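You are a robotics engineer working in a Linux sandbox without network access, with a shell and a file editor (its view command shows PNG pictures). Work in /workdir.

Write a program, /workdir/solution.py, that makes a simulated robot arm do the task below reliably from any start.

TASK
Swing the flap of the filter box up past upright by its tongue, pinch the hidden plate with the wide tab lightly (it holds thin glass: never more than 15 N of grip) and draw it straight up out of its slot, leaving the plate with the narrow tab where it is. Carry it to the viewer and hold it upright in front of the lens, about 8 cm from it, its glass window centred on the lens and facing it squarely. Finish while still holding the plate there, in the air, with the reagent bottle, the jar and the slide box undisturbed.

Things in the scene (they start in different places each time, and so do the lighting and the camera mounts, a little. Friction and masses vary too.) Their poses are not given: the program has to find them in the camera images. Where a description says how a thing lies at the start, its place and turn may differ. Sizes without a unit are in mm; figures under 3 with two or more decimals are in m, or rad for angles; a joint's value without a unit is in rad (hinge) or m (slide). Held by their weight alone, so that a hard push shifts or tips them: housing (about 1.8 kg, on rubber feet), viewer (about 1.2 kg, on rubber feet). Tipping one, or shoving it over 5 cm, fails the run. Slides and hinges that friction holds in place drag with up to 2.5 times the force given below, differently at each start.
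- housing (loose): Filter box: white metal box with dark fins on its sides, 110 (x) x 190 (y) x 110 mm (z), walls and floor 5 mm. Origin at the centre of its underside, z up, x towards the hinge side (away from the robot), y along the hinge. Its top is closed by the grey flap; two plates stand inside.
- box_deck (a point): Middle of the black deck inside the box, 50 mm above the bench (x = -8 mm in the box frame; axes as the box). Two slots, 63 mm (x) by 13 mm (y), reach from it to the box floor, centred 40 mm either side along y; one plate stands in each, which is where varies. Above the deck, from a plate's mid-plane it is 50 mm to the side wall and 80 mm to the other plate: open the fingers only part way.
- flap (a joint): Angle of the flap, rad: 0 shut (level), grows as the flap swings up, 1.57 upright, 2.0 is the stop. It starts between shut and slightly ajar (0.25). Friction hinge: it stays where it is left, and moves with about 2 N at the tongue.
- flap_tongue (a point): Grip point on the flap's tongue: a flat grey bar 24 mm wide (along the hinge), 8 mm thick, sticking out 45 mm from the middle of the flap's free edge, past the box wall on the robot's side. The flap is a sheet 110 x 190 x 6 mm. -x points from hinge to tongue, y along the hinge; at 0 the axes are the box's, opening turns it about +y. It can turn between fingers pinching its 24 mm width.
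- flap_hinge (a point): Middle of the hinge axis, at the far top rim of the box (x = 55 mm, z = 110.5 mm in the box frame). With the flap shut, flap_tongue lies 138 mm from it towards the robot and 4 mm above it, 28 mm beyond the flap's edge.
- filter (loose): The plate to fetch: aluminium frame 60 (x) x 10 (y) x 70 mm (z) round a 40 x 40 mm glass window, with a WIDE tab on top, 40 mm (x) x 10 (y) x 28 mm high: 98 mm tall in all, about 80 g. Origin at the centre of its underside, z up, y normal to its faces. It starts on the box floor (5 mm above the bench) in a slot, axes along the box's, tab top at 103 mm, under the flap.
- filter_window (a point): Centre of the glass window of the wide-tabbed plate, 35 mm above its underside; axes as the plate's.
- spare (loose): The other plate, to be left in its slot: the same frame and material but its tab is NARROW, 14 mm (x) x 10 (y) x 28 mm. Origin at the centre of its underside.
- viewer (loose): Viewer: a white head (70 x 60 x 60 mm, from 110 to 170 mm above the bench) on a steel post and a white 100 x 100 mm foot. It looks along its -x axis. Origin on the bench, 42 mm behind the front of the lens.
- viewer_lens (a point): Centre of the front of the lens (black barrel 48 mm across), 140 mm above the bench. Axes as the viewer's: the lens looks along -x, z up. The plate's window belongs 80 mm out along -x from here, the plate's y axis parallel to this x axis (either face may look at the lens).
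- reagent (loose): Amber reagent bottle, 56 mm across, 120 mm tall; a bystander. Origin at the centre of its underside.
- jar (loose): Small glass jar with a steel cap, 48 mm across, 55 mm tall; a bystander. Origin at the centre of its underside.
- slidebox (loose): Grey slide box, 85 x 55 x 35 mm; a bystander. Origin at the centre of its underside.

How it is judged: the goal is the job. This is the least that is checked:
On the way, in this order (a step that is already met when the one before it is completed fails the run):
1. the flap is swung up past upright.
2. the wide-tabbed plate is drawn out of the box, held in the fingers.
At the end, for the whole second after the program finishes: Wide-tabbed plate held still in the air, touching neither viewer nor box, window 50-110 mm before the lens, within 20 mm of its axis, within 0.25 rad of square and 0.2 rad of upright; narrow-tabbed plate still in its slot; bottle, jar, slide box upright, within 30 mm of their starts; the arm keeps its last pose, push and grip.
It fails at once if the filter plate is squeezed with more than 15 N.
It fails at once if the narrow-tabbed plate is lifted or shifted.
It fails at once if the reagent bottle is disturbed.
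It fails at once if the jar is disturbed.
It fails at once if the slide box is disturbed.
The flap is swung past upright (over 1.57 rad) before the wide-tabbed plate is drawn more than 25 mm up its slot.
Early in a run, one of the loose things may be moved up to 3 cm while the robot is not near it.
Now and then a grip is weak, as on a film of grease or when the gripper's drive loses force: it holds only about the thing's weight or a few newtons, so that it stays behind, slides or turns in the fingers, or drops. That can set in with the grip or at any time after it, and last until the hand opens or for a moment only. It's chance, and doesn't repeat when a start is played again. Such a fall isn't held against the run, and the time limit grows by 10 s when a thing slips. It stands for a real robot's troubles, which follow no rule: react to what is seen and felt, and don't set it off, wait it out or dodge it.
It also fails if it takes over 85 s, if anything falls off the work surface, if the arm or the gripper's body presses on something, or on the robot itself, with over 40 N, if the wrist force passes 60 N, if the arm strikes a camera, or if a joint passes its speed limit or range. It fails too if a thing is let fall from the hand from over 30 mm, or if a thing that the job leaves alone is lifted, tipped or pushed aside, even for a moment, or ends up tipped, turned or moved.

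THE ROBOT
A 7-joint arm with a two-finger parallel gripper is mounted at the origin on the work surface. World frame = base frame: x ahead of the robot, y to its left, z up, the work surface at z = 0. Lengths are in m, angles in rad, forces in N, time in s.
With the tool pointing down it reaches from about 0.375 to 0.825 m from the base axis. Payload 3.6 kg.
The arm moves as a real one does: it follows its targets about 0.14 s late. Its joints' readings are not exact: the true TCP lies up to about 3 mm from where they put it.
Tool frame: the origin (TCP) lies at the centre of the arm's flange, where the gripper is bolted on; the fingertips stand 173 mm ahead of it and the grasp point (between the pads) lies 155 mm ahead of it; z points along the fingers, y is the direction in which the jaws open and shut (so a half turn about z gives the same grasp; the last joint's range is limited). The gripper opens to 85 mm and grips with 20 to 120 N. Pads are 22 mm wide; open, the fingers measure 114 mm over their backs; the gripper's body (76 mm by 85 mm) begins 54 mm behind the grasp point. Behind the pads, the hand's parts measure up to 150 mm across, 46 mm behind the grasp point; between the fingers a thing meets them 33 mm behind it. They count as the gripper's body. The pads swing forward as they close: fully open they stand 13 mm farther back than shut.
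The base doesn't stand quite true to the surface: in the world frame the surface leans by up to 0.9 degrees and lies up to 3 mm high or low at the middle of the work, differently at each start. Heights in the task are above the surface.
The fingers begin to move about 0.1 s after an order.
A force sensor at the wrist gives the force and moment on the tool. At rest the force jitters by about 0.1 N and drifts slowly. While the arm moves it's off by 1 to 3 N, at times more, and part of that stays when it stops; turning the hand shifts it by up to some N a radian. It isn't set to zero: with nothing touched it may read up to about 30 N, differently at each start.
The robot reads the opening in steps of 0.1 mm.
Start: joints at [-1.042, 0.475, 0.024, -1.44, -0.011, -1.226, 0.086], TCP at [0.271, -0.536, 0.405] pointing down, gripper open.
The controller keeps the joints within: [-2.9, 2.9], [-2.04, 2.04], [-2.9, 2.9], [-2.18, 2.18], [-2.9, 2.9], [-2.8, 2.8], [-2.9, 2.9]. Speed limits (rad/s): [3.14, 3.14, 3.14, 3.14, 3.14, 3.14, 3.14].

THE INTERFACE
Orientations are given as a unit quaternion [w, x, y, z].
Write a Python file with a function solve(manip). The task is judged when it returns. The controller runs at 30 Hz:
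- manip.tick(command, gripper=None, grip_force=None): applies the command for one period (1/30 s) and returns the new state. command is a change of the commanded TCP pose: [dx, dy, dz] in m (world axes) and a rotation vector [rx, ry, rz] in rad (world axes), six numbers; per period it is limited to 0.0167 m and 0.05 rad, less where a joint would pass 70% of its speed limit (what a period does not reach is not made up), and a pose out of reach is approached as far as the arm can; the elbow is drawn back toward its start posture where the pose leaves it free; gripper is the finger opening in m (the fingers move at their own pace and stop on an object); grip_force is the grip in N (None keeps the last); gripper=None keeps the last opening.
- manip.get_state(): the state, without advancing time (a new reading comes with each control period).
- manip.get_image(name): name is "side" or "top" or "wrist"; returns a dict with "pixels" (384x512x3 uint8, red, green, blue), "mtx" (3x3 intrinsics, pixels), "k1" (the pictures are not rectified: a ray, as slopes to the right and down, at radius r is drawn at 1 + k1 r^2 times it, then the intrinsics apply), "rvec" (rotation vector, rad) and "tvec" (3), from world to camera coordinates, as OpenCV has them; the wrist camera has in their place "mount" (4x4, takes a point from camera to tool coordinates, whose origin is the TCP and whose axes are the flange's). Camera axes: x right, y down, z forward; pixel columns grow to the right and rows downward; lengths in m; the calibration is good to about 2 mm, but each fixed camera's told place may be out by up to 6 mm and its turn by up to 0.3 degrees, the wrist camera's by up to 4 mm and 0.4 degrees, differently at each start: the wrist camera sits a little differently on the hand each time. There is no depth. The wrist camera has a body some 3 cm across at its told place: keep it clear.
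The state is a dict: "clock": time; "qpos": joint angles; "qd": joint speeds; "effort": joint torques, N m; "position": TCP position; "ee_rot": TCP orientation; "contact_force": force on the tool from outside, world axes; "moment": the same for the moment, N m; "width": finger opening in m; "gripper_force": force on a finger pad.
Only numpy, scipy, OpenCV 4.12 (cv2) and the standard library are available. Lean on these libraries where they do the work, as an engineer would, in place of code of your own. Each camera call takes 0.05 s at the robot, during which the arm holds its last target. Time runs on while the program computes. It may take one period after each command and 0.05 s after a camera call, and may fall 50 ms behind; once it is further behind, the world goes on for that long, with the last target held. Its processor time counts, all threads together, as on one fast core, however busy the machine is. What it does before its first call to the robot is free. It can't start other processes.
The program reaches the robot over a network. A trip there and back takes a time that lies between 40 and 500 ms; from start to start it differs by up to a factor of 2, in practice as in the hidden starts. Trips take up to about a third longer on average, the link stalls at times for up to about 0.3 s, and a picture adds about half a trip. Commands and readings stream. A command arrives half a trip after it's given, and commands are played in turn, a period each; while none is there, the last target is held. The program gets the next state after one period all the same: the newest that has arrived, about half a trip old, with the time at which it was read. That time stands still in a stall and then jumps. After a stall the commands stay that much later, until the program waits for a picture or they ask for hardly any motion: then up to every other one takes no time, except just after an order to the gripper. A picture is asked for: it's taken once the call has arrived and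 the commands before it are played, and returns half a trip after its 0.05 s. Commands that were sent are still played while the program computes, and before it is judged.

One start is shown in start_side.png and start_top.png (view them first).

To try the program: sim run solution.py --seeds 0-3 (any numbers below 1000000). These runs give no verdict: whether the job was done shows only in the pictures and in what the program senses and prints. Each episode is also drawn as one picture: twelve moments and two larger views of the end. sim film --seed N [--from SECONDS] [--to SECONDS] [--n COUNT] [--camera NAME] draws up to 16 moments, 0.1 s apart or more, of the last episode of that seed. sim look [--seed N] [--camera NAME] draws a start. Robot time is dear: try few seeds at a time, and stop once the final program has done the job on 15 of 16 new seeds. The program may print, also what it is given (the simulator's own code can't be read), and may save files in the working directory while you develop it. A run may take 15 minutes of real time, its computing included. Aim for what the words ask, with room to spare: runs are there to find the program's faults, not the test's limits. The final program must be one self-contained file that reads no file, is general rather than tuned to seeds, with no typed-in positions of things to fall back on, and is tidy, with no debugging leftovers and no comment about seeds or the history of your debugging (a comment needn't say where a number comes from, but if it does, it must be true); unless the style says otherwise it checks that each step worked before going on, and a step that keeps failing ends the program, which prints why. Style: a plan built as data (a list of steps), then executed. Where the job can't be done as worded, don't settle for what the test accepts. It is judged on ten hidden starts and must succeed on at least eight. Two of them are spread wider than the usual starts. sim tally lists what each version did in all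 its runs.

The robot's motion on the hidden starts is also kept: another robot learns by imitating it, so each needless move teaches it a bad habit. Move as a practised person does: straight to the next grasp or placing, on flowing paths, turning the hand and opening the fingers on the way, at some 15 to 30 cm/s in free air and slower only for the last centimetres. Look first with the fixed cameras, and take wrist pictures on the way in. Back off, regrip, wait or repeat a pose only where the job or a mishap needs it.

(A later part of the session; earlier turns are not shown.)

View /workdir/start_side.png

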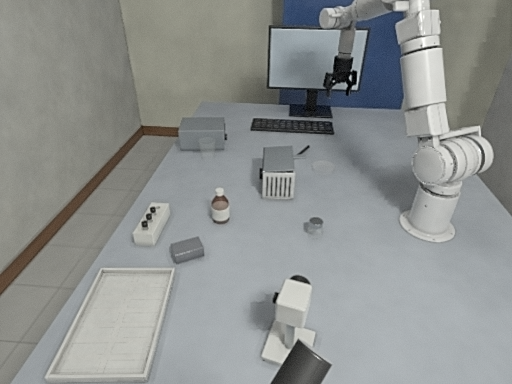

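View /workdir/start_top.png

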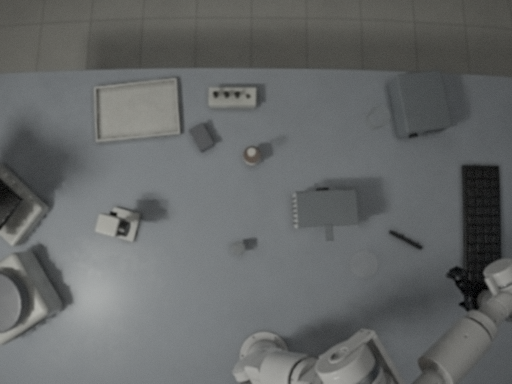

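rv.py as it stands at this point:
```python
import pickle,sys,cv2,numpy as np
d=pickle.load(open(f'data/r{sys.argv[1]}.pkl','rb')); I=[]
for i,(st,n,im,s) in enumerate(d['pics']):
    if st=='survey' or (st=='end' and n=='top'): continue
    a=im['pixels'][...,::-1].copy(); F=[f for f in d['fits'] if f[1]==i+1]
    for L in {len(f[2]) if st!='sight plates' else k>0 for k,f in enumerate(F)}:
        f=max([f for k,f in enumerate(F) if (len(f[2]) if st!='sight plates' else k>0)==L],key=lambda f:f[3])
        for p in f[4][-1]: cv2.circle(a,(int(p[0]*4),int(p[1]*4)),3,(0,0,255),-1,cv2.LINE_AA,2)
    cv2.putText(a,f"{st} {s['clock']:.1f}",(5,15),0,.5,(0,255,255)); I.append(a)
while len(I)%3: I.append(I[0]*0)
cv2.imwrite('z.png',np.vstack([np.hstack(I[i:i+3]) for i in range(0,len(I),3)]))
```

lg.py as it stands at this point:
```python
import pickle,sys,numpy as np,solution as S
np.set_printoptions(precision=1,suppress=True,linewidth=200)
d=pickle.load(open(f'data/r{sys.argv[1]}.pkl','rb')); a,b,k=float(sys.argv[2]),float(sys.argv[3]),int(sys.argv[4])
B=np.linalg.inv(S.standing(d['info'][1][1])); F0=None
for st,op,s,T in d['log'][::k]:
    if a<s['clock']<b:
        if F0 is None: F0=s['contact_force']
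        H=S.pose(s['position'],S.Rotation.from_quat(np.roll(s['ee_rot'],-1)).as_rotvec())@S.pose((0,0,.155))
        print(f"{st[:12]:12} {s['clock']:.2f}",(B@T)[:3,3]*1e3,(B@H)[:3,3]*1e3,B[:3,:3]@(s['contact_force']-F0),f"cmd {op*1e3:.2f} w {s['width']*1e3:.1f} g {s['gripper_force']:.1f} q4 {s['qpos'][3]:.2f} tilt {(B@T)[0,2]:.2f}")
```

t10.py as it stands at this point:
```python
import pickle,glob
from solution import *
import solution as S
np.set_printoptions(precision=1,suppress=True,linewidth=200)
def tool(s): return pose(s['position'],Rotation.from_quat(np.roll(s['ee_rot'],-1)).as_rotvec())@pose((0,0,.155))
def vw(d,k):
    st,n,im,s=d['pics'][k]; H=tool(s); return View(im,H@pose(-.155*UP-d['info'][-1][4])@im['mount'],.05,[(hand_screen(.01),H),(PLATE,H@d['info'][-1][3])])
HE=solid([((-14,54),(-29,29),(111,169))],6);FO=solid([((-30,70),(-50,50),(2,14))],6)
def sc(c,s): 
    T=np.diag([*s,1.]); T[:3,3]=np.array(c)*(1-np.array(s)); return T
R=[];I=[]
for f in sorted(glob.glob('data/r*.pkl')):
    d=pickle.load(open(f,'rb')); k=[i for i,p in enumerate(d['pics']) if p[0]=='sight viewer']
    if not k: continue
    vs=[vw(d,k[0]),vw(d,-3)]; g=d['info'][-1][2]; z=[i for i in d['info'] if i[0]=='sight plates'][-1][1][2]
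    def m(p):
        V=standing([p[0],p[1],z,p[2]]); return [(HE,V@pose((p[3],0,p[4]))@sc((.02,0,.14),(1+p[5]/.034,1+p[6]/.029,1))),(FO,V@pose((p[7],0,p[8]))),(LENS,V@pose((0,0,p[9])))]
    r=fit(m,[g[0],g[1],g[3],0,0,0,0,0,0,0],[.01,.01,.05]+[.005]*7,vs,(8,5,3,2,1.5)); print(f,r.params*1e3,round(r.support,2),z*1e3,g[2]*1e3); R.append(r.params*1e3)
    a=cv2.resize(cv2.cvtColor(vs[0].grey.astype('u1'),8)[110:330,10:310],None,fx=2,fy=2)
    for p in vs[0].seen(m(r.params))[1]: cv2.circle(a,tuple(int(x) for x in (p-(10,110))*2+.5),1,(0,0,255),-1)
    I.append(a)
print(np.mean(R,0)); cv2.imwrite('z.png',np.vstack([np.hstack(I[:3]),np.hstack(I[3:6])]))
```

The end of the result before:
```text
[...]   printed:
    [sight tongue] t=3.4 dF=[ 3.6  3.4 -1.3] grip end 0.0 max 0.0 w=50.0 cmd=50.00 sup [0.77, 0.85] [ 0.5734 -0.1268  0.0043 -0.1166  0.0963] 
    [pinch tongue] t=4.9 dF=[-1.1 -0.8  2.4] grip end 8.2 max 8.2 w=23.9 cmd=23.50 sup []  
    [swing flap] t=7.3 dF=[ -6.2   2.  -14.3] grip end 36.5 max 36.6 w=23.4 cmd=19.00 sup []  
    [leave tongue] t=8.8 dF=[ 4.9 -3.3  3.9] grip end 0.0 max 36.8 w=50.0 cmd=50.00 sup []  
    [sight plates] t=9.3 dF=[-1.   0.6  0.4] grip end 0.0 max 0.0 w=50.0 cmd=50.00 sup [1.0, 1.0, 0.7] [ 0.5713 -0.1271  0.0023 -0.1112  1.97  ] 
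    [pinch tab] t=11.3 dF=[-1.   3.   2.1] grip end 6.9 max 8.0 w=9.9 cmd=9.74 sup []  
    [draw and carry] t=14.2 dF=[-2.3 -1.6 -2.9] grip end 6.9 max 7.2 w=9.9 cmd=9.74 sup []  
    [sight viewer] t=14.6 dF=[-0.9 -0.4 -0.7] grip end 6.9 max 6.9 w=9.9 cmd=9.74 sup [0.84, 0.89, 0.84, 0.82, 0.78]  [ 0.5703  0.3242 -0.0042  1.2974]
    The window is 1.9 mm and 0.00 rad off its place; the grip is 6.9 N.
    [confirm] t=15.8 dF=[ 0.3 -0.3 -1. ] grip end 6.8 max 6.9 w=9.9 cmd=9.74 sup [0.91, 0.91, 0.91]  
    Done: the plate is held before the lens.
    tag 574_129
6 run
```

```bash
cd /workdir; python3 rv.py 637_156; python3 lg.py 637_156 5.6 9.6 3; python3 lg.py 479_259 11.2 13.3 2;python3 - <<'E'
import pickle,numpy as np
np.set_printoptions(precision=2,suppress=True,linewidth=200)
d=pickle.load(open('data/r637_156.pkl','rb'))
for st,op,s,T in d['log'][::4]:
    if 5.6<s['clock']<9.3: print(round(s['clock'],2),s['qpos'],s['qd'])
E
```

View /workdir/z.png

```text
pinch tongue 5.65 [-82.4  -0.  123.9] [-83.1   0.2 123.9] [0. 0. 0.] cmd 23.50 w 34.3 g 0.0 q4 -1.79 tilt 0.13
pinch tongue 5.75 [-82.4  -0.  123.9] [-83.5   1.2 123.4] [0.2 1.2 2.1] cmd 23.50 w 23.8 g 10.8 q4 -1.79 tilt 0.13
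swing flap   5.83 [-82.3   0.  124.5] [-83.6   1.1 123.2] [0.  2.2 1.8] cmd 23.50 w 23.8 g 11.7 q4 -1.79 tilt 0.13
swing flap   5.93 [-81.7   0.  128.9] [-83.6   1.1 123. ] [-0.3  2.9  1.3] cmd 23.50 w 23.8 g 11.7 q4 -1.78 tilt 0.15
swing flap   6.05 [-79.7   0.1 139.6] [-83.6   1.1 123. ] [-0.4  3.8  0.5] cmd 23.50 w 23.8 g 11.7 q4 -1.78 tilt 0.19
swing flap   6.15 [-74.8   0.2 156.7] [-83.6   1.  123.1] [ 0.7  3.7 -2.7] cmd 23.50 w 23.8 g 11.7 q4 -1.78 tilt 0.25
swing flap   6.25 [-67.3   0.2 174.1] [-83.    0.5 124.3] [-1.4  3.2 -3.4] cmd 23.50 w 23.8 g 11.7 q4 -1.78 tilt 0.32
swing flap   6.33 [-58.3   0.3 188.9] [-80.9   0.3 130.5] [ 1.6  2.9 -5.5] cmd 23.50 w 23.8 g 11.5 q4 -1.80 tilt 0.38
swing flap   6.42 [-46.8   0.3 203. ] [-76.7   0.3 141.7] [ 4.   0.  -5.3] cmd 23.50 w 23.8 g 11.3 q4 -1.81 tilt 0.44
swing flap   6.55 [-32.7   0.4 215.9] [-69.2  -0.2 163.7] [ 4.2  0.3 -7.7] cmd 23.50 w 23.8 g 11.3 q4 -1.84 tilt 0.50
swing flap   6.57 [-16.8   0.5 226.9] [-68.4  -0.3 166.3] [ 3.8  0.9 -7.5] cmd 23.50 w 23.8 g 11.3 q4 -1.84 tilt 0.56
swing flap   6.57 [  1.    0.5 235.7] [-68.4  -0.3 166.3] [ 3.8  0.9 -7.5] cmd 19.00 w 23.8 g 11.3 q4 -1.84 tilt 0.56
swing flap   6.83 [ 18.6   0.6 241.6] [-45.6  -0.7 201.3] [ -0.6   0.2 -13.4] cmd 19.00 w 23.8 g 23.4 q4 -1.87 tilt 0.54
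swing flap   6.95 [ 31.3   0.6 244.3] [-41.5  -0.7 205.9] [ -0.1  -0.7 -13.3] cmd 19.00 w 23.8 g 21.0 q4 -1.87 tilt 0.48
swing flap   7.05 [ 40.7   0.7 245.3] [-37.7  -0.9 209.6] [ -0.8   0.1 -14.3] cmd 19.00 w 23.6 g 17.8 q4 -1.88 tilt 0.42
swing flap   7.14 [ 49.5   0.7 245.6] [-26.8  -1.  218.6] [ 4.2  0.2 -8.3] cmd 19.00 w 23.5 g 6.4 q4 -1.87 tilt 0.36
swing flap   7.25 [ 58.1   0.7 245.5] [-14.3  -0.7 227.6] [ -0.2  -1.5 -13.9] cmd 19.00 w 22.0 g 34.8 q4 -1.86 tilt 0.30
swing flap   7.35 [ 66.6   0.7 244.7] [  2.3  -0.1 235.1] [ -1.9   0.1 -16.5] cmd 19.00 w 21.6 g 34.8 q4 -1.80 tilt 0.23
swing flap   7.44 [ 75.1   0.8 243.3] [ 16.3   0.5 239. ] [ -2.9   0.6 -16.7] cmd 19.00 w 21.5 g 34.8 q4 -1.72 tilt 0.17
swing flap   7.55 [ 83.5   0.8 241.3] [ 30.3   0.7 242.4] [ -1.6   0.  -12.9] cmd 19.00 w 21.5 g 37.0 q4 -1.63 tilt 0.10
swing flap   7.65 [ 91.6   0.8 238.9] [ 41.3   0.8 244.9] [ -0.5  -0.8 -12.3] cmd 19.00 w 21.5 g 40.6 q4 -1.53 tilt 0.03
swing flap   7.74 [ 98.5   0.8 236.5] [ 49.4   1.  245.1] [ -1.6  -0.7 -14.4] cmd 19.00 w 21.5 g 43.8 q4 -1.45 tilt -0.02
swing flap   7.84 [102.5   0.8 234.6] [ 57.8   1.2 244.1] [ -0.7  -0.8 -14.9] cmd 19.00 w 21.5 g 47.1 q4 -1.35 tilt -0.06
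swing flap   7.95 [103.9   0.8 233.5] [ 67.6   2.  243.3] [ -0.7  -0.8 -15.5] cmd 19.00 w 21.5 g 50.0 q4 -1.24 tilt -0.07
leave tongue 8.03 [104.    0.8 233.3] [ 75.1   2.5 242.4] [ -0.7  -0.  -13.9] cmd 50.00 w 21.5 g 51.5 q4 -1.15 tilt -0.07
leave tongue 8.13 [104.    0.8 233.3] [ 84.1   2.5 240.8] [ -1.3   0.2 -13.3] cmd 50.00 w 21.5 g 52.7 q4 -1.04 tilt -0.07
leave tongue 8.25 [104.    0.8 233.3] [ 94.4   2.5 238.1] [ -0.6  -0.8 -13.7] cmd 50.00 w 21.5 g 53.6 q4 -0.90 tilt -0.07
leave tongue 8.32 [102.7   0.8 234.8] [ 99.7   2.5 237.2] [-1.   0.7 -7.7] cmd 50.00 w 21.5 g 53.6 q4 -0.83 tilt -0.07
leave tongue 8.44 [ 97.6   0.8 241. ] [104.7   2.6 236.6] [ 0.6  0.6 -1.3] cmd 50.00 w 21.5 g 53.8 q4 -0.75 tilt -0.07
leave tongue 8.55 [ 88.6   0.8 251.7] [105.    2.5 236.2] [0.1 0.1 0.1] cmd 50.00 w 25.1 g 0.0 q4 -0.72 tilt -0.07
leave tongue 8.63 [ 78.5   0.8 258.9] [104.5   1.7 235.9] [0.1 0.3 0.5] cmd 50.00 w 37.3 g 0.0 q4 -0.72 tilt -0.07
leave tongue 8.74 [ 66.6   0.7 259.3] [104.2   1.3 235.1] [ 0.1 -0.2  0.4] cmd 50.00 w 49.8 g 0.0 q4 -0.71 tilt -0.05
leave tongue 8.85 [ 50.6   0.6 254.3] [103.8   0.9 234.8] [ 0.1 -0.1  0.5] cmd 50.00 w 50.0 g 0.0 q4 -0.71 tilt -0.01
leave tongue 8.94 [ 28.1   0.4 247.2] [101.7   1.3 234.5] [ 0.1 -0.2 -1. ] cmd 50.00 w 50.0 g 0.0 q4 -0.72 tilt 0.03
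leave tongue 9.02 [  3.5   0.3 239.4] [ 96.8   1.4 238.6] [ 0.6  0.1 -0.9] cmd 50.00 w 50.0 g 0.0 q4 -0.74 tilt 0.08
leave tongue 9.13 [-15.2   0.1 233.4] [ 86.4   0.5 251. ] [-0.1  0.1  0.7] cmd 50.00 w 50.0 g 0.0 q4 -0.77 tilt 0.11
leave tongue 9.22 [-27.2   0.  229.6] [ 78.3  -0.3 256. ] [ 0.1 -0.2  0.4] cmd 50.00 w 50.0 g 0.0 q4 -0.82 tilt 0.14
leave tongue 9.34 [-32.5   0.  227.9] [ 62.7  -1.3 256. ] [ 1.2  0.4 -0.2] cmd 50.00 w 50.0 g 0.0 q4 -0.93 tilt 0.15
sight plates 9.45 [-33.1   0.  227.7] [ 43.3  -2.2 250.7] [-0.2  0.2 -0.9] cmd 50.00 w 50.0 g 0.0 q4 -1.08 tilt 0.15
sight plates 9.55 [-33.1   0.  227.7] [ 20.3  -3.  244.3] [ 0.2 -0.9 -0.5] cmd 50.00 w 50.0 g 0.0 q4 -1.22 tilt 0.15
reach tab    11.25 [ -6.2  41.1 101.5] [ -7.2  39.8 145.2] [0. 0. 0.] cmd 36.00 w 36.0 g 0.0 q4 -1.89 tilt 0.15
reach tab    11.31 [-6.2 41.1 96.6] [ -5.7  41.8 136.3] [ 0.1 -0.4  0.7] cmd 36.00 w 36.0 g 0.0 q4 -1.90 tilt 0.15
reach tab    11.36 [-6.2 41.1 93.9] [ -5.5  42.2 128.8] [-0.1  0.1  1.2] cmd 36.00 w 36.0 g 0.0 q4 -1.91 tilt 0.15
reach tab    11.45 [-6.2 41.1 93.3] [ -5.4  42.7 116.8] [-0.4  0.8  0.1] cmd 36.00 w 36.0 g 0.0 q4 -1.92 tilt 0.15
reach tab    11.51 [-6.2 41.1 93.3] [ -5.5  42.6 110.6] [-1.   0.6  0.3] cmd 36.00 w 36.0 g 0.0 q4 -1.93 tilt 0.15
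pinch tab    11.57 [-6.2 41.1 93.3] [ -5.5  42.4 105.4] [0.1 0.1 0.4] cmd 11.00 w 36.0 g 0.0 q4 -1.93 tilt 0.15
pinch tab    11.65 [-6.2 41.1 93.3] [-5.9 42.2 99. ] [ 0.2  0.9 -0.3] cmd 11.00 w 36.0 g 0.0 q4 -1.94 tilt 0.15
pinch tab    11.68 [-6.2 41.1 93.3] [-6.1 42.  97.1] [-0.2  0.5  0. ] cmd 11.00 w 36.0 g 0.0 q4 -1.94 tilt 0.15
pinch tab    11.78 [-6.2 41.1 93.3] [-6.8 41.2 94.3] [-0.4 -0.1 -0.2] cmd 11.00 w 36.0 g 0.0 q4 -1.94 tilt 0.15
pinch tab    11.84 [-6.2 41.1 93.3] [-7.3 40.4 93.6] [-0.4  0.4 -0.2] cmd 9.74 w 36.0 g 0.0 q4 -1.94 tilt 0.15
pinch tab    11.91 [-6.2 41.1 93.3] [-7.3 40.4 93.3] [ 0.   0.7 -0.1] cmd 9.74 w 31.3 g 0.0 q4 -1.94 tilt 0.15
pinch tab    11.96 [-6.2 41.1 93.3] [-7.2 40.6 93.1] [-0.2  0.7 -0.2] cmd 9.74 w 23.9 g 0.0 q4 -1.94 tilt 0.15
pinch tab    12.04 [-6.2 41.1 93.3] [-7.4 40.6 93. ] [-0.3  0.3 -0.1] cmd 9.74 w 12.0 g 0.0 q4 -1.94 tilt 0.15
pinch tab    12.10 [-6.2 41.1 93.3] [-7.4 40.7 92.9] [-0.6 -0.1  0.6] cmd 9.74 w 11.1 g 0.6 q4 -1.94 tilt 0.15
pinch tab    12.17 [-6.2 41.1 93.3] [-6.8 39.5 93.1] [ 1.9 -3.9 -1.3] cmd 9.74 w 10.0 g 3.3 q4 -1.94 tilt 0.15
pinch tab    12.25 [-6.2 41.1 93.3] [-6.7 39.7 93. ] [-0.3 -2.6 -0.6] cmd 9.74 w 9.9 g 8.0 q4 -1.94 tilt 0.15
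pinch tab    12.31 [-6.2 41.1 93.3] [-6.7 39.7 93. ] [ 0.1 -2.7  0. ] cmd 9.74 w 9.9 g 8.0 q4 -1.94 tilt 0.15
pinch tab    12.38 [-6.2 40.9 93.3] [-6.8 39.8 92.9] [ 0.4 -4.   0. ] cmd 9.74 w 9.9 g 9.4 q4 -1.94 tilt 0.15
pinch tab    12.44 [-6.4 39.4 93.3] [-6.9 39.9 92.9] [ 0.9 -5.4 -0.3] cmd 9.74 w 9.9 g 10.7 q4 -1.94 tilt 0.15
pinch tab    12.52 [-6.6 37.7 93.3] [-7.3 39.9 92.9] [ 1.  -5.   0.1] cmd 9.74 w 9.9 g 10.3 q4 -1.94 tilt 0.15
pinch tab    12.55 [-6.7 37.4 93.3] [-7.4 39.8 92.8] [ 1.4 -5.  -0.5] cmd 9.74 w 9.9 g 10.3 q4 -1.94 tilt 0.15
pinch tab    12.64 [-6.7 37.4 93.3] [-7.5 39.9 92.8] [ 1.2 -5.1  0.3] cmd 9.74 w 9.9 g 10.3 q4 -1.94 tilt 0.15
pinch tab    12.71 [-6.7 37.4 93.3] [-7.6 39.8 92.7] [ 0.7 -4.4  0.4] cmd 9.74 w 9.9 g 9.7 q4 -1.94 tilt 0.15
pinch tab    12.77 [-6.7 37.4 93.3] [-7.5 39.6 92.7] [-0.3 -3.5  2.2] cmd 9.74 w 9.9 g 9.5 q4 -1.94 tilt 0.15
pinch tab    12.85 [-6.7 37.4 93.3] [-7.4 39.4 92.7] [-1.1 -1.5  4.2] cmd 9.74 w 9.9 g 8.9 q4 -1.94 tilt 0.15
pinch tab    12.91 [-6.7 37.4 93.3] [-7.3 39.2 92.7] [-1.7 -1.1  4.4] cmd 9.74 w 9.9 g 8.4 q4 -1.93 tilt 0.15
pinch tab    12.98 [-6.7 37.4 93.3] [-7.  39.1 92.7] [-1.8 -0.8  4.3] cmd 9.74 w 9.9 g 8.1 q4 -1.93 tilt 0.15
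pinch tab    13.04 [-6.7 37.4 93.3] [-6.7 39.1 92.7] [-1.5 -0.5  3.3] cmd 9.74 w 9.9 g 8.2 q4 -1.93 tilt 0.15
pinch tab    13.12 [-6.7 37.4 93.3] [-6.7 39.  92.7] [-1.4 -0.5  3.2] cmd 9.74 w 9.9 g 7.6 q4 -1.93 tilt 0.15
draw and car 13.18 [-6.7 37.4 93.3] [-6.6 39.  92.7] [-1.  -0.5  3.3] cmd 9.74 w 9.9 g 7.6 q4 -1.93 tilt 0.15
draw and car 13.24 [-6.7 37.3 94. ] [-6.6 39.  92.7] [-1.3 -0.4  3. ] cmd 9.74 w 9.9 g 7.6 q4 -1.93 tilt 0.15
draw and car 13.29 [-6.7 37.2 97. ] [-6.6 38.9 92.7] [-0.6 -0.2  3.1] cmd 9.74 w 9.9 g 7.1 q4 -1.93 tilt 0.15
5.72 [-0.22  0.5   0.09 -1.79 -0.1  -0.74  0.23] [ 0.07  0.01 -0.04 -0.    0.01  0.01  0.02]
5.83 [-0.22  0.5   0.09 -1.79 -0.09 -0.73  0.22] [ 0.04  0.01 -0.05 -0.    0.04  0.02 -0.03]
5.98 [-0.21  0.5   0.08 -1.78 -0.09 -0.73  0.22] [ 0.03  0.01 -0.05  0.02  0.04 -0.01 -0.03]
6.11 [-0.21  0.5   0.07 -1.78 -0.08 -0.73  0.21] [ 0.04  0.   -0.05  0.    0.03  0.02 -0.02]
6.25 [-0.2   0.5   0.06 -1.78 -0.08 -0.73  0.21] [ 0.08 -0.1  -0.1  -0.1   0.01  0.21 -0.  ]
6.38 [-0.19  0.47  0.05 -1.8  -0.08 -0.68  0.21] [ 0.14 -0.29 -0.17 -0.19 -0.    0.45  0.04]
6.52 [-0.16  0.43  0.02 -1.83 -0.09 -0.62  0.22] [ 0.18 -0.31 -0.21 -0.18 -0.08  0.46  0.08]
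6.57 [-0.15  0.41  0.01 -1.84 -0.09 -0.6   0.23] [ 0.2  -0.28 -0.21 -0.17 -0.1   0.41  0.09]
6.57 [-0.15  0.41  0.01 -1.84 -0.09 -0.6   0.23] [ 0.2  -0.28 -0.21 -0.17 -0.1   0.41  0.09]
6.92 [-0.09  0.36 -0.06 -1.87 -0.13 -0.44  0.27] [ 0.05 -0.03 -0.06 -0.01 -0.05  0.16  0.04]
7.05 [-0.09  0.36 -0.07 -1.88 -0.14 -0.42  0.27] [ 0.11 -0.02 -0.14 -0.01 -0.09  0.32  0.08]
7.18 [-0.07  0.36 -0.1  -1.87 -0.15 -0.36  0.29] [ 0.11  0.02 -0.13  0.09 -0.05  0.19  0.05]
7.31 [-0.07  0.37 -0.09 -1.83 -0.15 -0.37  0.28] [-0.22  0.19  0.21  0.6   0.09 -0.5  -0.18]
7.44 [-0.12  0.41 -0.05 -1.72 -0.13 -0.49  0.25] [-0.35  0.3   0.37  0.88  0.17 -1.08 -0.23]
7.58 [-0.16  0.45  0.   -1.59 -0.11 -0.65  0.22] [-0.28  0.35  0.3   0.93  0.11 -1.15 -0.18]
7.69 [-0.19  0.49  0.03 -1.49 -0.1  -0.78  0.2 ] [-0.22  0.41  0.26  0.93  0.06 -1.17 -0.12]
7.84 [-0.22  0.56  0.07 -1.35 -0.1  -0.95  0.18] [-0.17  0.48  0.24  0.99 -0.   -1.16 -0.07]
7.97 [-0.24  0.63  0.1  -1.21 -0.1  -1.11  0.17] [-0.14  0.55  0.24  1.06 -0.05 -1.17 -0.04]
8.11 [-0.25  0.71  0.13 -1.07 -0.11 -1.27  0.17] [-0.1   0.62  0.26  1.17 -0.11 -1.2  -0.01]
8.25 [-0.26  0.8   0.17 -0.9  -0.13 -1.43  0.17] [-0.06  0.6   0.24  1.11 -0.14 -0.98 -0.01]
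8.37 [-0.27  0.85  0.19 -0.79 -0.14 -1.53  0.17] [-0.01  0.38  0.15  0.73 -0.11 -0.66 -0.01]
8.52 [-0.27  0.89  0.21 -0.73 -0.15 -1.59  0.17] [-0.    0.09  0.04  0.17 -0.02 -0.19 -0.  ]
8.63 [-0.27  0.89  0.21 -0.72 -0.15 -1.6   0.17] [-0.01  0.03  0.01  0.04 -0.   -0.06  0.  ]
8.78 [-0.27  0.9   0.21 -0.71 -0.15 -1.61  0.17] [-0.    0.01  0.   -0.    0.   -0.01 -0.  ]
8.91 [-0.27  0.9   0.21 -0.72 -0.15 -1.61  0.17] [-0.01 -0.04 -0.   -0.1   0.05  0.   -0.  ]
9.02 [-0.27  0.88  0.21 -0.74 -0.15 -1.61  0.17] [-0.   -0.24 -0.06 -0.24  0.07  0.    0.  ]
9.18 [-0.27  0.83  0.19 -0.79 -0.13 -1.6   0.17] [ 0.   -0.37 -0.12 -0.56  0.12  0.3   0.  ]
```

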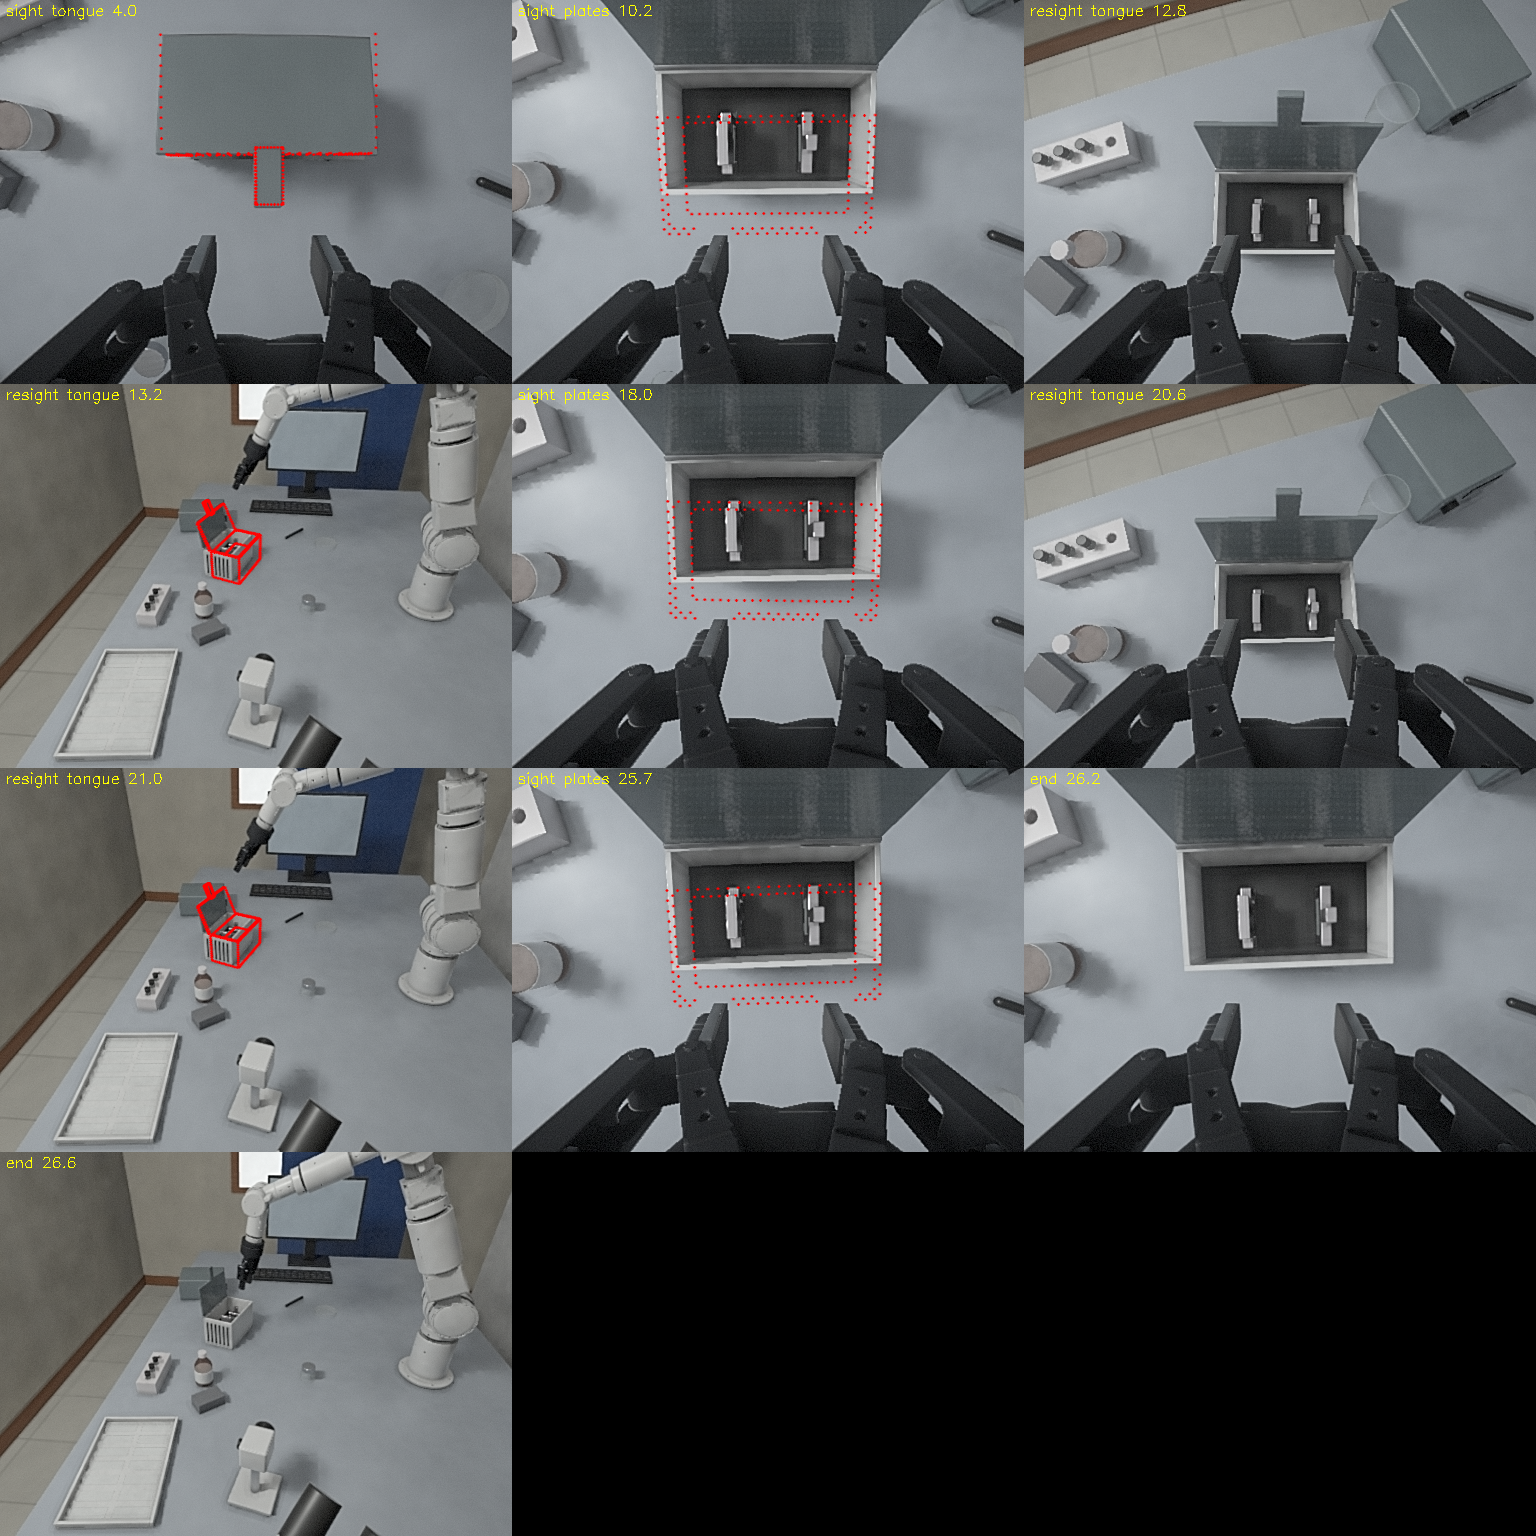

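```bash
cd /workdir; cat > t14.py <<'E'
exec(open('t10.py').read().split("HE=solid")[0])
import time
np.set_printoptions(precision=2)
def vw(d,k):
    st,n,im,s=d['pics'][k]; H=tool(s); return View(im,H@pose(-.155*UP-d['info'][-1][4])@im['mount'],.05,[(hand_screen(s['width']),H)])
I=[]
for f in sorted(glob.glob('data/r*.pkl')):
    d=pickle.load(open(f,'rb')); v=vw(d,3); g=d['info'][0][1]; z=[i for i in d['info'] if i[0]=='sight plates'][0][1][2]
    a=relocate(box_model,g,[.01,.01,.004,.05,.03],v); t=time.time()
    R=[]
    for an in (0.02,.09,.16,.23):
        p=a.params.copy(); p[4]=an; p[2]=g[2]
        span=np.arange(-.012,.0121,.001); sh=np.array([(x,y,0) for x in span for y in (-.001,0,.001)])@standing(p)[:3,:3].T
        p[:3]+=sh[v.match(box_model(p),sh).argmax()]
        R.append(fit(box_model,p,[.01,.01,.004,.05,.06],[v],(6,4,2,1.5)))
    b=best_fit(R)
    print(f[6:-4].ljust(8),'survey %.3f'%g[4],'old %.3f z%.1f s%.2f'%(a.params[4],a.params[2]*1e3,a.support),'| ztrue %.1f |'%(z*1e3),' '.join('%.3f z%.1f s%.2f%s'%(r.params[4],r.params[2]*1e3,r.support,'*' if r is b else ' ') for r in R),round(time.time()-t,2))
    im=cv2.resize(cv2.cvtColor(v.grey.astype('u1'),8)[10:240,130:410],None,fx=2,fy=2,interpolation=2); im=cv2.convertScaleAbs(im,alpha=1.5)
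    for p in v.seen(box_model(b.params))[1]: cv2.circle(im,tuple(int(x) for x in (p-(130,10))*2+1),1,(0,0,255),-1)
    I.append(im)
I=I[-9:]; cv2.imwrite('z.png',np.vstack([np.hstack(I[i:i+3]) for i in(0,3,6)]))
E
python3 t14.py
```

View /workdir/z.png

```text
453_314  survey 0.089 old 0.092 z-3.9 s0.87 | ztrue -6.3 | 0.086 z-3.5 s0.85* 0.113 z-4.9 s0.73  0.125 z-5.6 s0.73  0.139 z-6.3 s0.75  0.31
479_259  survey 0.155 old 0.125 z1.8 s0.84 | ztrue 0.1 | 0.091 z3.2 s0.78  0.100 z2.8 s0.78  0.109 z2.4 s0.81  0.123 z1.9 s0.84* 0.4
499_222  survey 0.141 old 0.087 z-5.5 s0.84 | ztrue -5.5 | 0.044 z-3.5 s0.86  0.057 z-4.1 s0.88  0.064 z-4.4 s0.85  0.082 z-5.0 s0.88* 0.25
503_138  survey 0.213 old 0.244 z-1.7 s0.98 | ztrue 1.0 | 0.237 z-1.3 s0.98* 0.242 z-1.6 s0.98  0.246 z-1.8 s0.98  0.249 z-2.0 s0.98  0.36
511_118  survey -0.004 old -0.006 z-1.6 s0.79 | ztrue 0.2 | 0.008 z-3.6 s0.82* 0.010 z-3.7 s0.78  0.004 z-2.0 s0.75  0.076 z-0.5 s0.64  0.39
534_182  survey 0.049 old 0.046 z-4.4 s0.90 | ztrue -1.6 | 0.043 z-4.1 s0.90  0.046 z-4.3 s0.91  0.052 z-4.4 s0.92* 0.065 z-4.5 s0.91  0.34
542_128  survey 0.178 old 0.186 z-3.5 s0.89 | ztrue -1.1 | 0.093 z0.8 s0.81  0.111 z-0.3 s0.82  0.129 z-0.6 s0.81  0.191 z-3.8 s0.87* 0.43
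551_110  survey 0.076 old 0.039 z0.2 s0.90 | ztrue 1.1 | 0.028 z0.9 s0.88* 0.032 z0.7 s0.86  0.037 z0.3 s0.87  0.063 z-2.0 s0.82  0.44
563_195  survey 0.117 old 0.086 z-3.6 s0.85 | ztrue -2.4 | 0.067 z-2.2 s0.87* 0.072 z-2.5 s0.86  0.078 z-3.0 s0.85  0.088 z-3.9 s0.84  0.33
563_38   survey 0.200 old 0.201 z-4.8 s0.91 | ztrue -3.3 | 0.179 z-3.6 s0.87  0.189 z-4.3 s0.91  0.195 z-4.6 s0.91  0.205 z-5.1 s0.92* 0.33
571_289  survey 0.044 old 0.055 z-7.2 s0.98 | ztrue -2.7 | 0.056 z-7.2 s0.98* 0.061 z-7.5 s0.98  0.065 z-7.8 s0.97  0.070 z-8.0 s0.97  0.32
571_47   survey 0.098 old 0.095 z-3.7 s0.77 | ztrue -1.3 | 0.066 z-1.3 s0.73  0.081 z-1.7 s0.73  0.088 z-2.1 s0.74  0.095 z-2.6 s0.77* 0.36
574_129  survey 0.054 old 0.096 z4.3 s0.85 | ztrue 2.3 | 0.137 z2.0 s0.85  0.143 z1.7 s0.85  0.152 z1.4 s0.86  0.156 z1.2 s0.87* 0.33
603_100  survey 0.182 old 0.188 z-0.6 s0.88 | ztrue 1.9 | 0.165 z-0.6 s0.87* 0.187 z-1.9 s0.81  0.197 z-2.4 s0.79  0.205 z-2.8 s0.77  0.38
623_256  survey 0.152 old 0.170 z-3.1 s0.86 | ztrue -1.5 | 0.130 z-0.9 s0.85  0.145 z-1.6 s0.86  0.141 z-0.6 s0.84  0.197 z-3.5 s0.86* 0.4
632_195  survey 0.207 old 0.181 z-3.4 s0.80 | ztrue -2.9 | 0.038 z2.4 s0.77  0.055 z2.0 s0.78* 0.140 z-2.1 s0.70  0.145 z-1.9 s0.76  0.37
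637_156  survey 0.169 old 0.068 z-0.2 s0.72 | ztrue -6.3 | 0.007 z1.3 s0.68  0.026 z1.4 s0.77* 0.041 z2.1 s0.68  0.125 z1.3 s0.75  0.4
```

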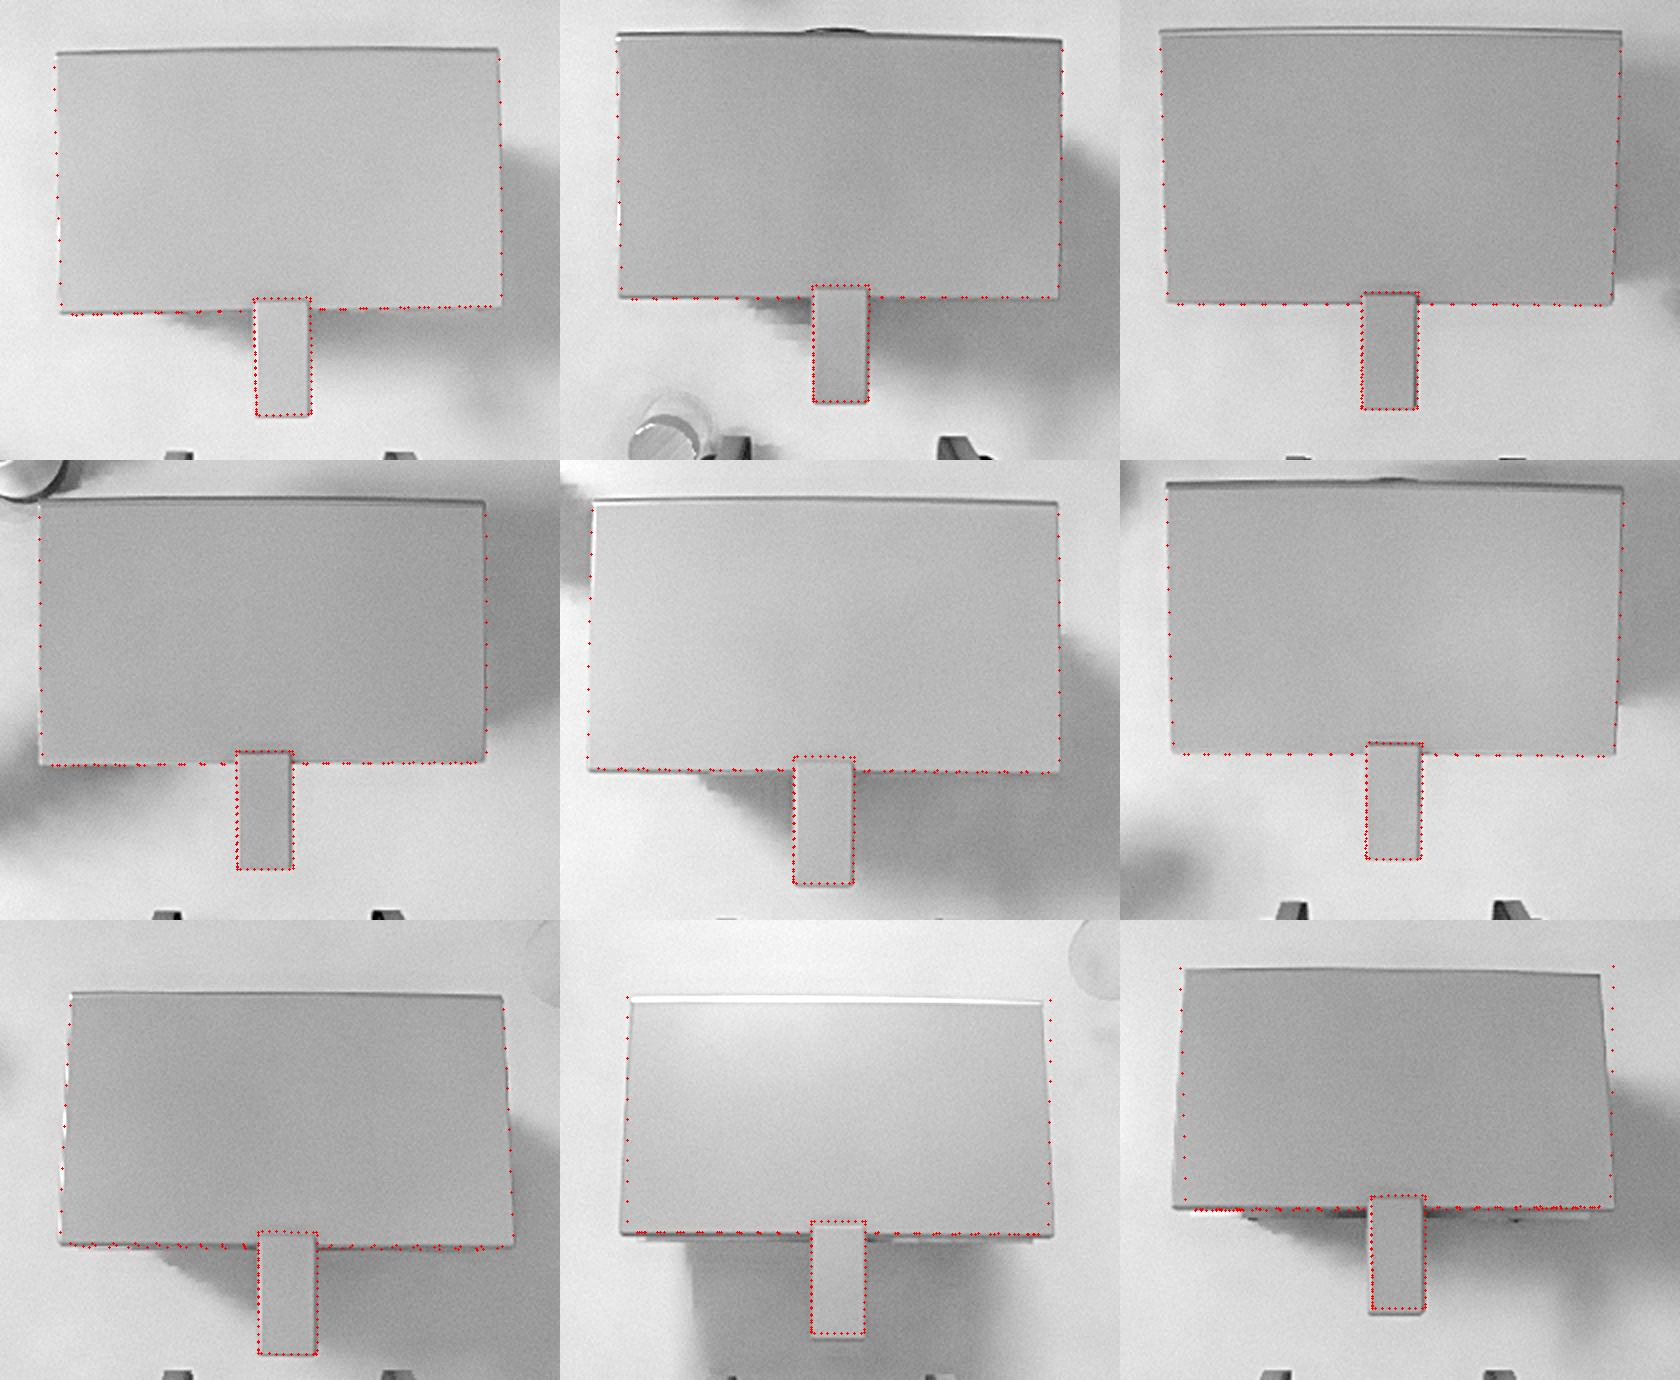

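```bash
cd /workdir; python3 - <<'E'
s=open('t14.py').read()
s=s.replace("I=[]\nfor f","""LID=Shape([[(-3,y,5),(-108,y,5)] for y in(-95,95)]*2+[[(-110,y,5),(-110,y*6,5)] for y in(-15,15)]+[[(-112,y,7),(-154,y,7)] for y in(-12,12)]+[[(-155,-11,7),(-155,11,7)]]*2,[],5)
ROD=Shape([[(0,-90,0),(0,90,0)]],[],6)
def lid(p): return [(LID,flap_frame(p,p[4]))]
I=[]
for f""")
s=s.replace("relocate(box_model","relocate(lid").replace("v.match(box_model(p)","v.match(lid(p)").replace("fit(box_model,p,[.01,.01,.004,.05,.06],[v],(6,4,2,1.5))","fit(lid,p,[.01,.01,.01,.05,.15],[v],(7,5,3,2,1.5))").replace("v.seen(box_model(b.params))","v.seen(lid(b.params))")
open('t14.py','w').write(s)
E
python3 t14.py
```

View /workdir/z.png

```text
453_314  survey 0.089 old 0.163 z-7.7 s0.97 | ztrue -6.3 | 0.176 z-8.5 s0.94  0.176 z-8.5 s0.94  0.177 z-8.5 s0.94  0.176 z-8.5 s0.95* 0.34
479_259  survey 0.155 old 0.155 z0.5 s0.90 | ztrue 0.1 | 0.153 z0.6 s0.89  0.154 z0.6 s0.89  0.154 z0.6 s0.89  0.155 z0.6 s0.89* 0.34
499_222  survey 0.141 old 0.130 z-5.7 s0.92 | ztrue -5.5 | 0.107 z-5.8 s0.95  0.107 z-5.8 s0.95* 0.108 z-5.8 s0.95  0.109 z-6.0 s0.92  0.29
503_138  survey 0.213 old 0.273 z-3.1 s0.96 | ztrue 1.0 | 0.279 z-3.4 s0.99* 0.279 z-3.5 s0.99  0.279 z-3.5 s0.99  0.280 z-3.5 s0.99  0.29
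511_118  survey -0.004 old 0.010 z-2.7 s0.94 | ztrue 0.2 | 0.025 z-3.0 s0.95  0.026 z-3.0 s0.95  0.026 z-3.0 s0.95* 0.031 z-3.1 s0.93  0.34
534_182  survey 0.049 old 0.040 z-3.3 s0.98 | ztrue -1.6 | 0.040 z-3.4 s0.98* 0.041 z-3.4 s0.97  0.041 z-3.4 s0.98  0.042 z-3.4 s0.98  0.28
542_128  survey 0.178 old 0.207 z-5.2 s0.98 | ztrue -1.1 | 0.211 z-5.4 s0.99* 0.211 z-5.4 s0.99  0.211 z-5.4 s0.99  0.212 z-5.4 s0.99  0.3
551_110  survey 0.076 old 0.050 z0.4 s0.98 | ztrue 1.1 | 0.046 z0.7 s0.97  0.046 z0.7 s0.97  0.047 z0.6 s0.98* 0.047 z0.6 s0.96  0.29
563_195  survey 0.117 old 0.096 z-3.3 s0.92 | ztrue -2.4 | 0.091 z-3.0 s0.90  0.091 z-3.1 s0.89  0.091 z-3.1 s0.90  0.092 z-3.1 s0.90* 0.31
563_38   survey 0.200 old 0.250 z-6.2 s0.86 | ztrue -3.3 | 0.216 z-5.2 s0.89* 0.218 z-5.3 s0.86  0.218 z-5.3 s0.86  0.219 z-5.4 s0.86  0.28
571_289  survey 0.044 old 0.061 z-6.6 s0.98 | ztrue -2.7 | 0.064 z-6.8 s0.99* 0.064 z-6.8 s0.99  0.064 z-6.8 s0.99  0.064 z-6.8 s0.99  0.26
571_47   survey 0.098 old 0.104 z-3.4 s0.91 | ztrue -1.3 | 0.114 z-3.7 s0.90  0.115 z-3.7 s0.90  0.115 z-3.8 s0.91* 0.115 z-3.8 s0.91  0.33
574_129  survey 0.054 old 0.144 z2.5 s0.95 | ztrue 2.3 | 0.157 z1.9 s0.94* 0.158 z1.9 s0.92  0.158 z1.9 s0.92  0.159 z1.9 s0.92  0.33
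603_100  survey 0.182 old 0.207 z-2.0 s0.94 | ztrue 1.9 | 0.210 z-2.2 s0.94* 0.210 z-2.2 s0.94  0.211 z-2.3 s0.94  0.211 z-2.3 s0.94  0.29
623_256  survey 0.152 old 0.194 z-3.0 s0.96 | ztrue -1.5 | 0.197 z-3.1 s0.94  0.197 z-3.1 s0.94  0.196 z-3.1 s0.96* 0.197 z-3.1 s0.96  0.27
632_195  survey 0.207 old 0.206 z-3.8 s0.94 | ztrue -2.9 | 0.206 z-3.8 s0.94* 0.206 z-3.8 s0.94  0.206 z-3.8 s0.94  0.207 z-3.8 s0.94  0.25
637_156  survey 0.169 old 0.219 z-7.4 s0.93 | ztrue -6.3 | 0.226 z-7.8 s0.93  0.227 z-7.9 s0.93  0.228 z-7.9 s0.95* 0.228 z-7.9 s0.95  0.32
```

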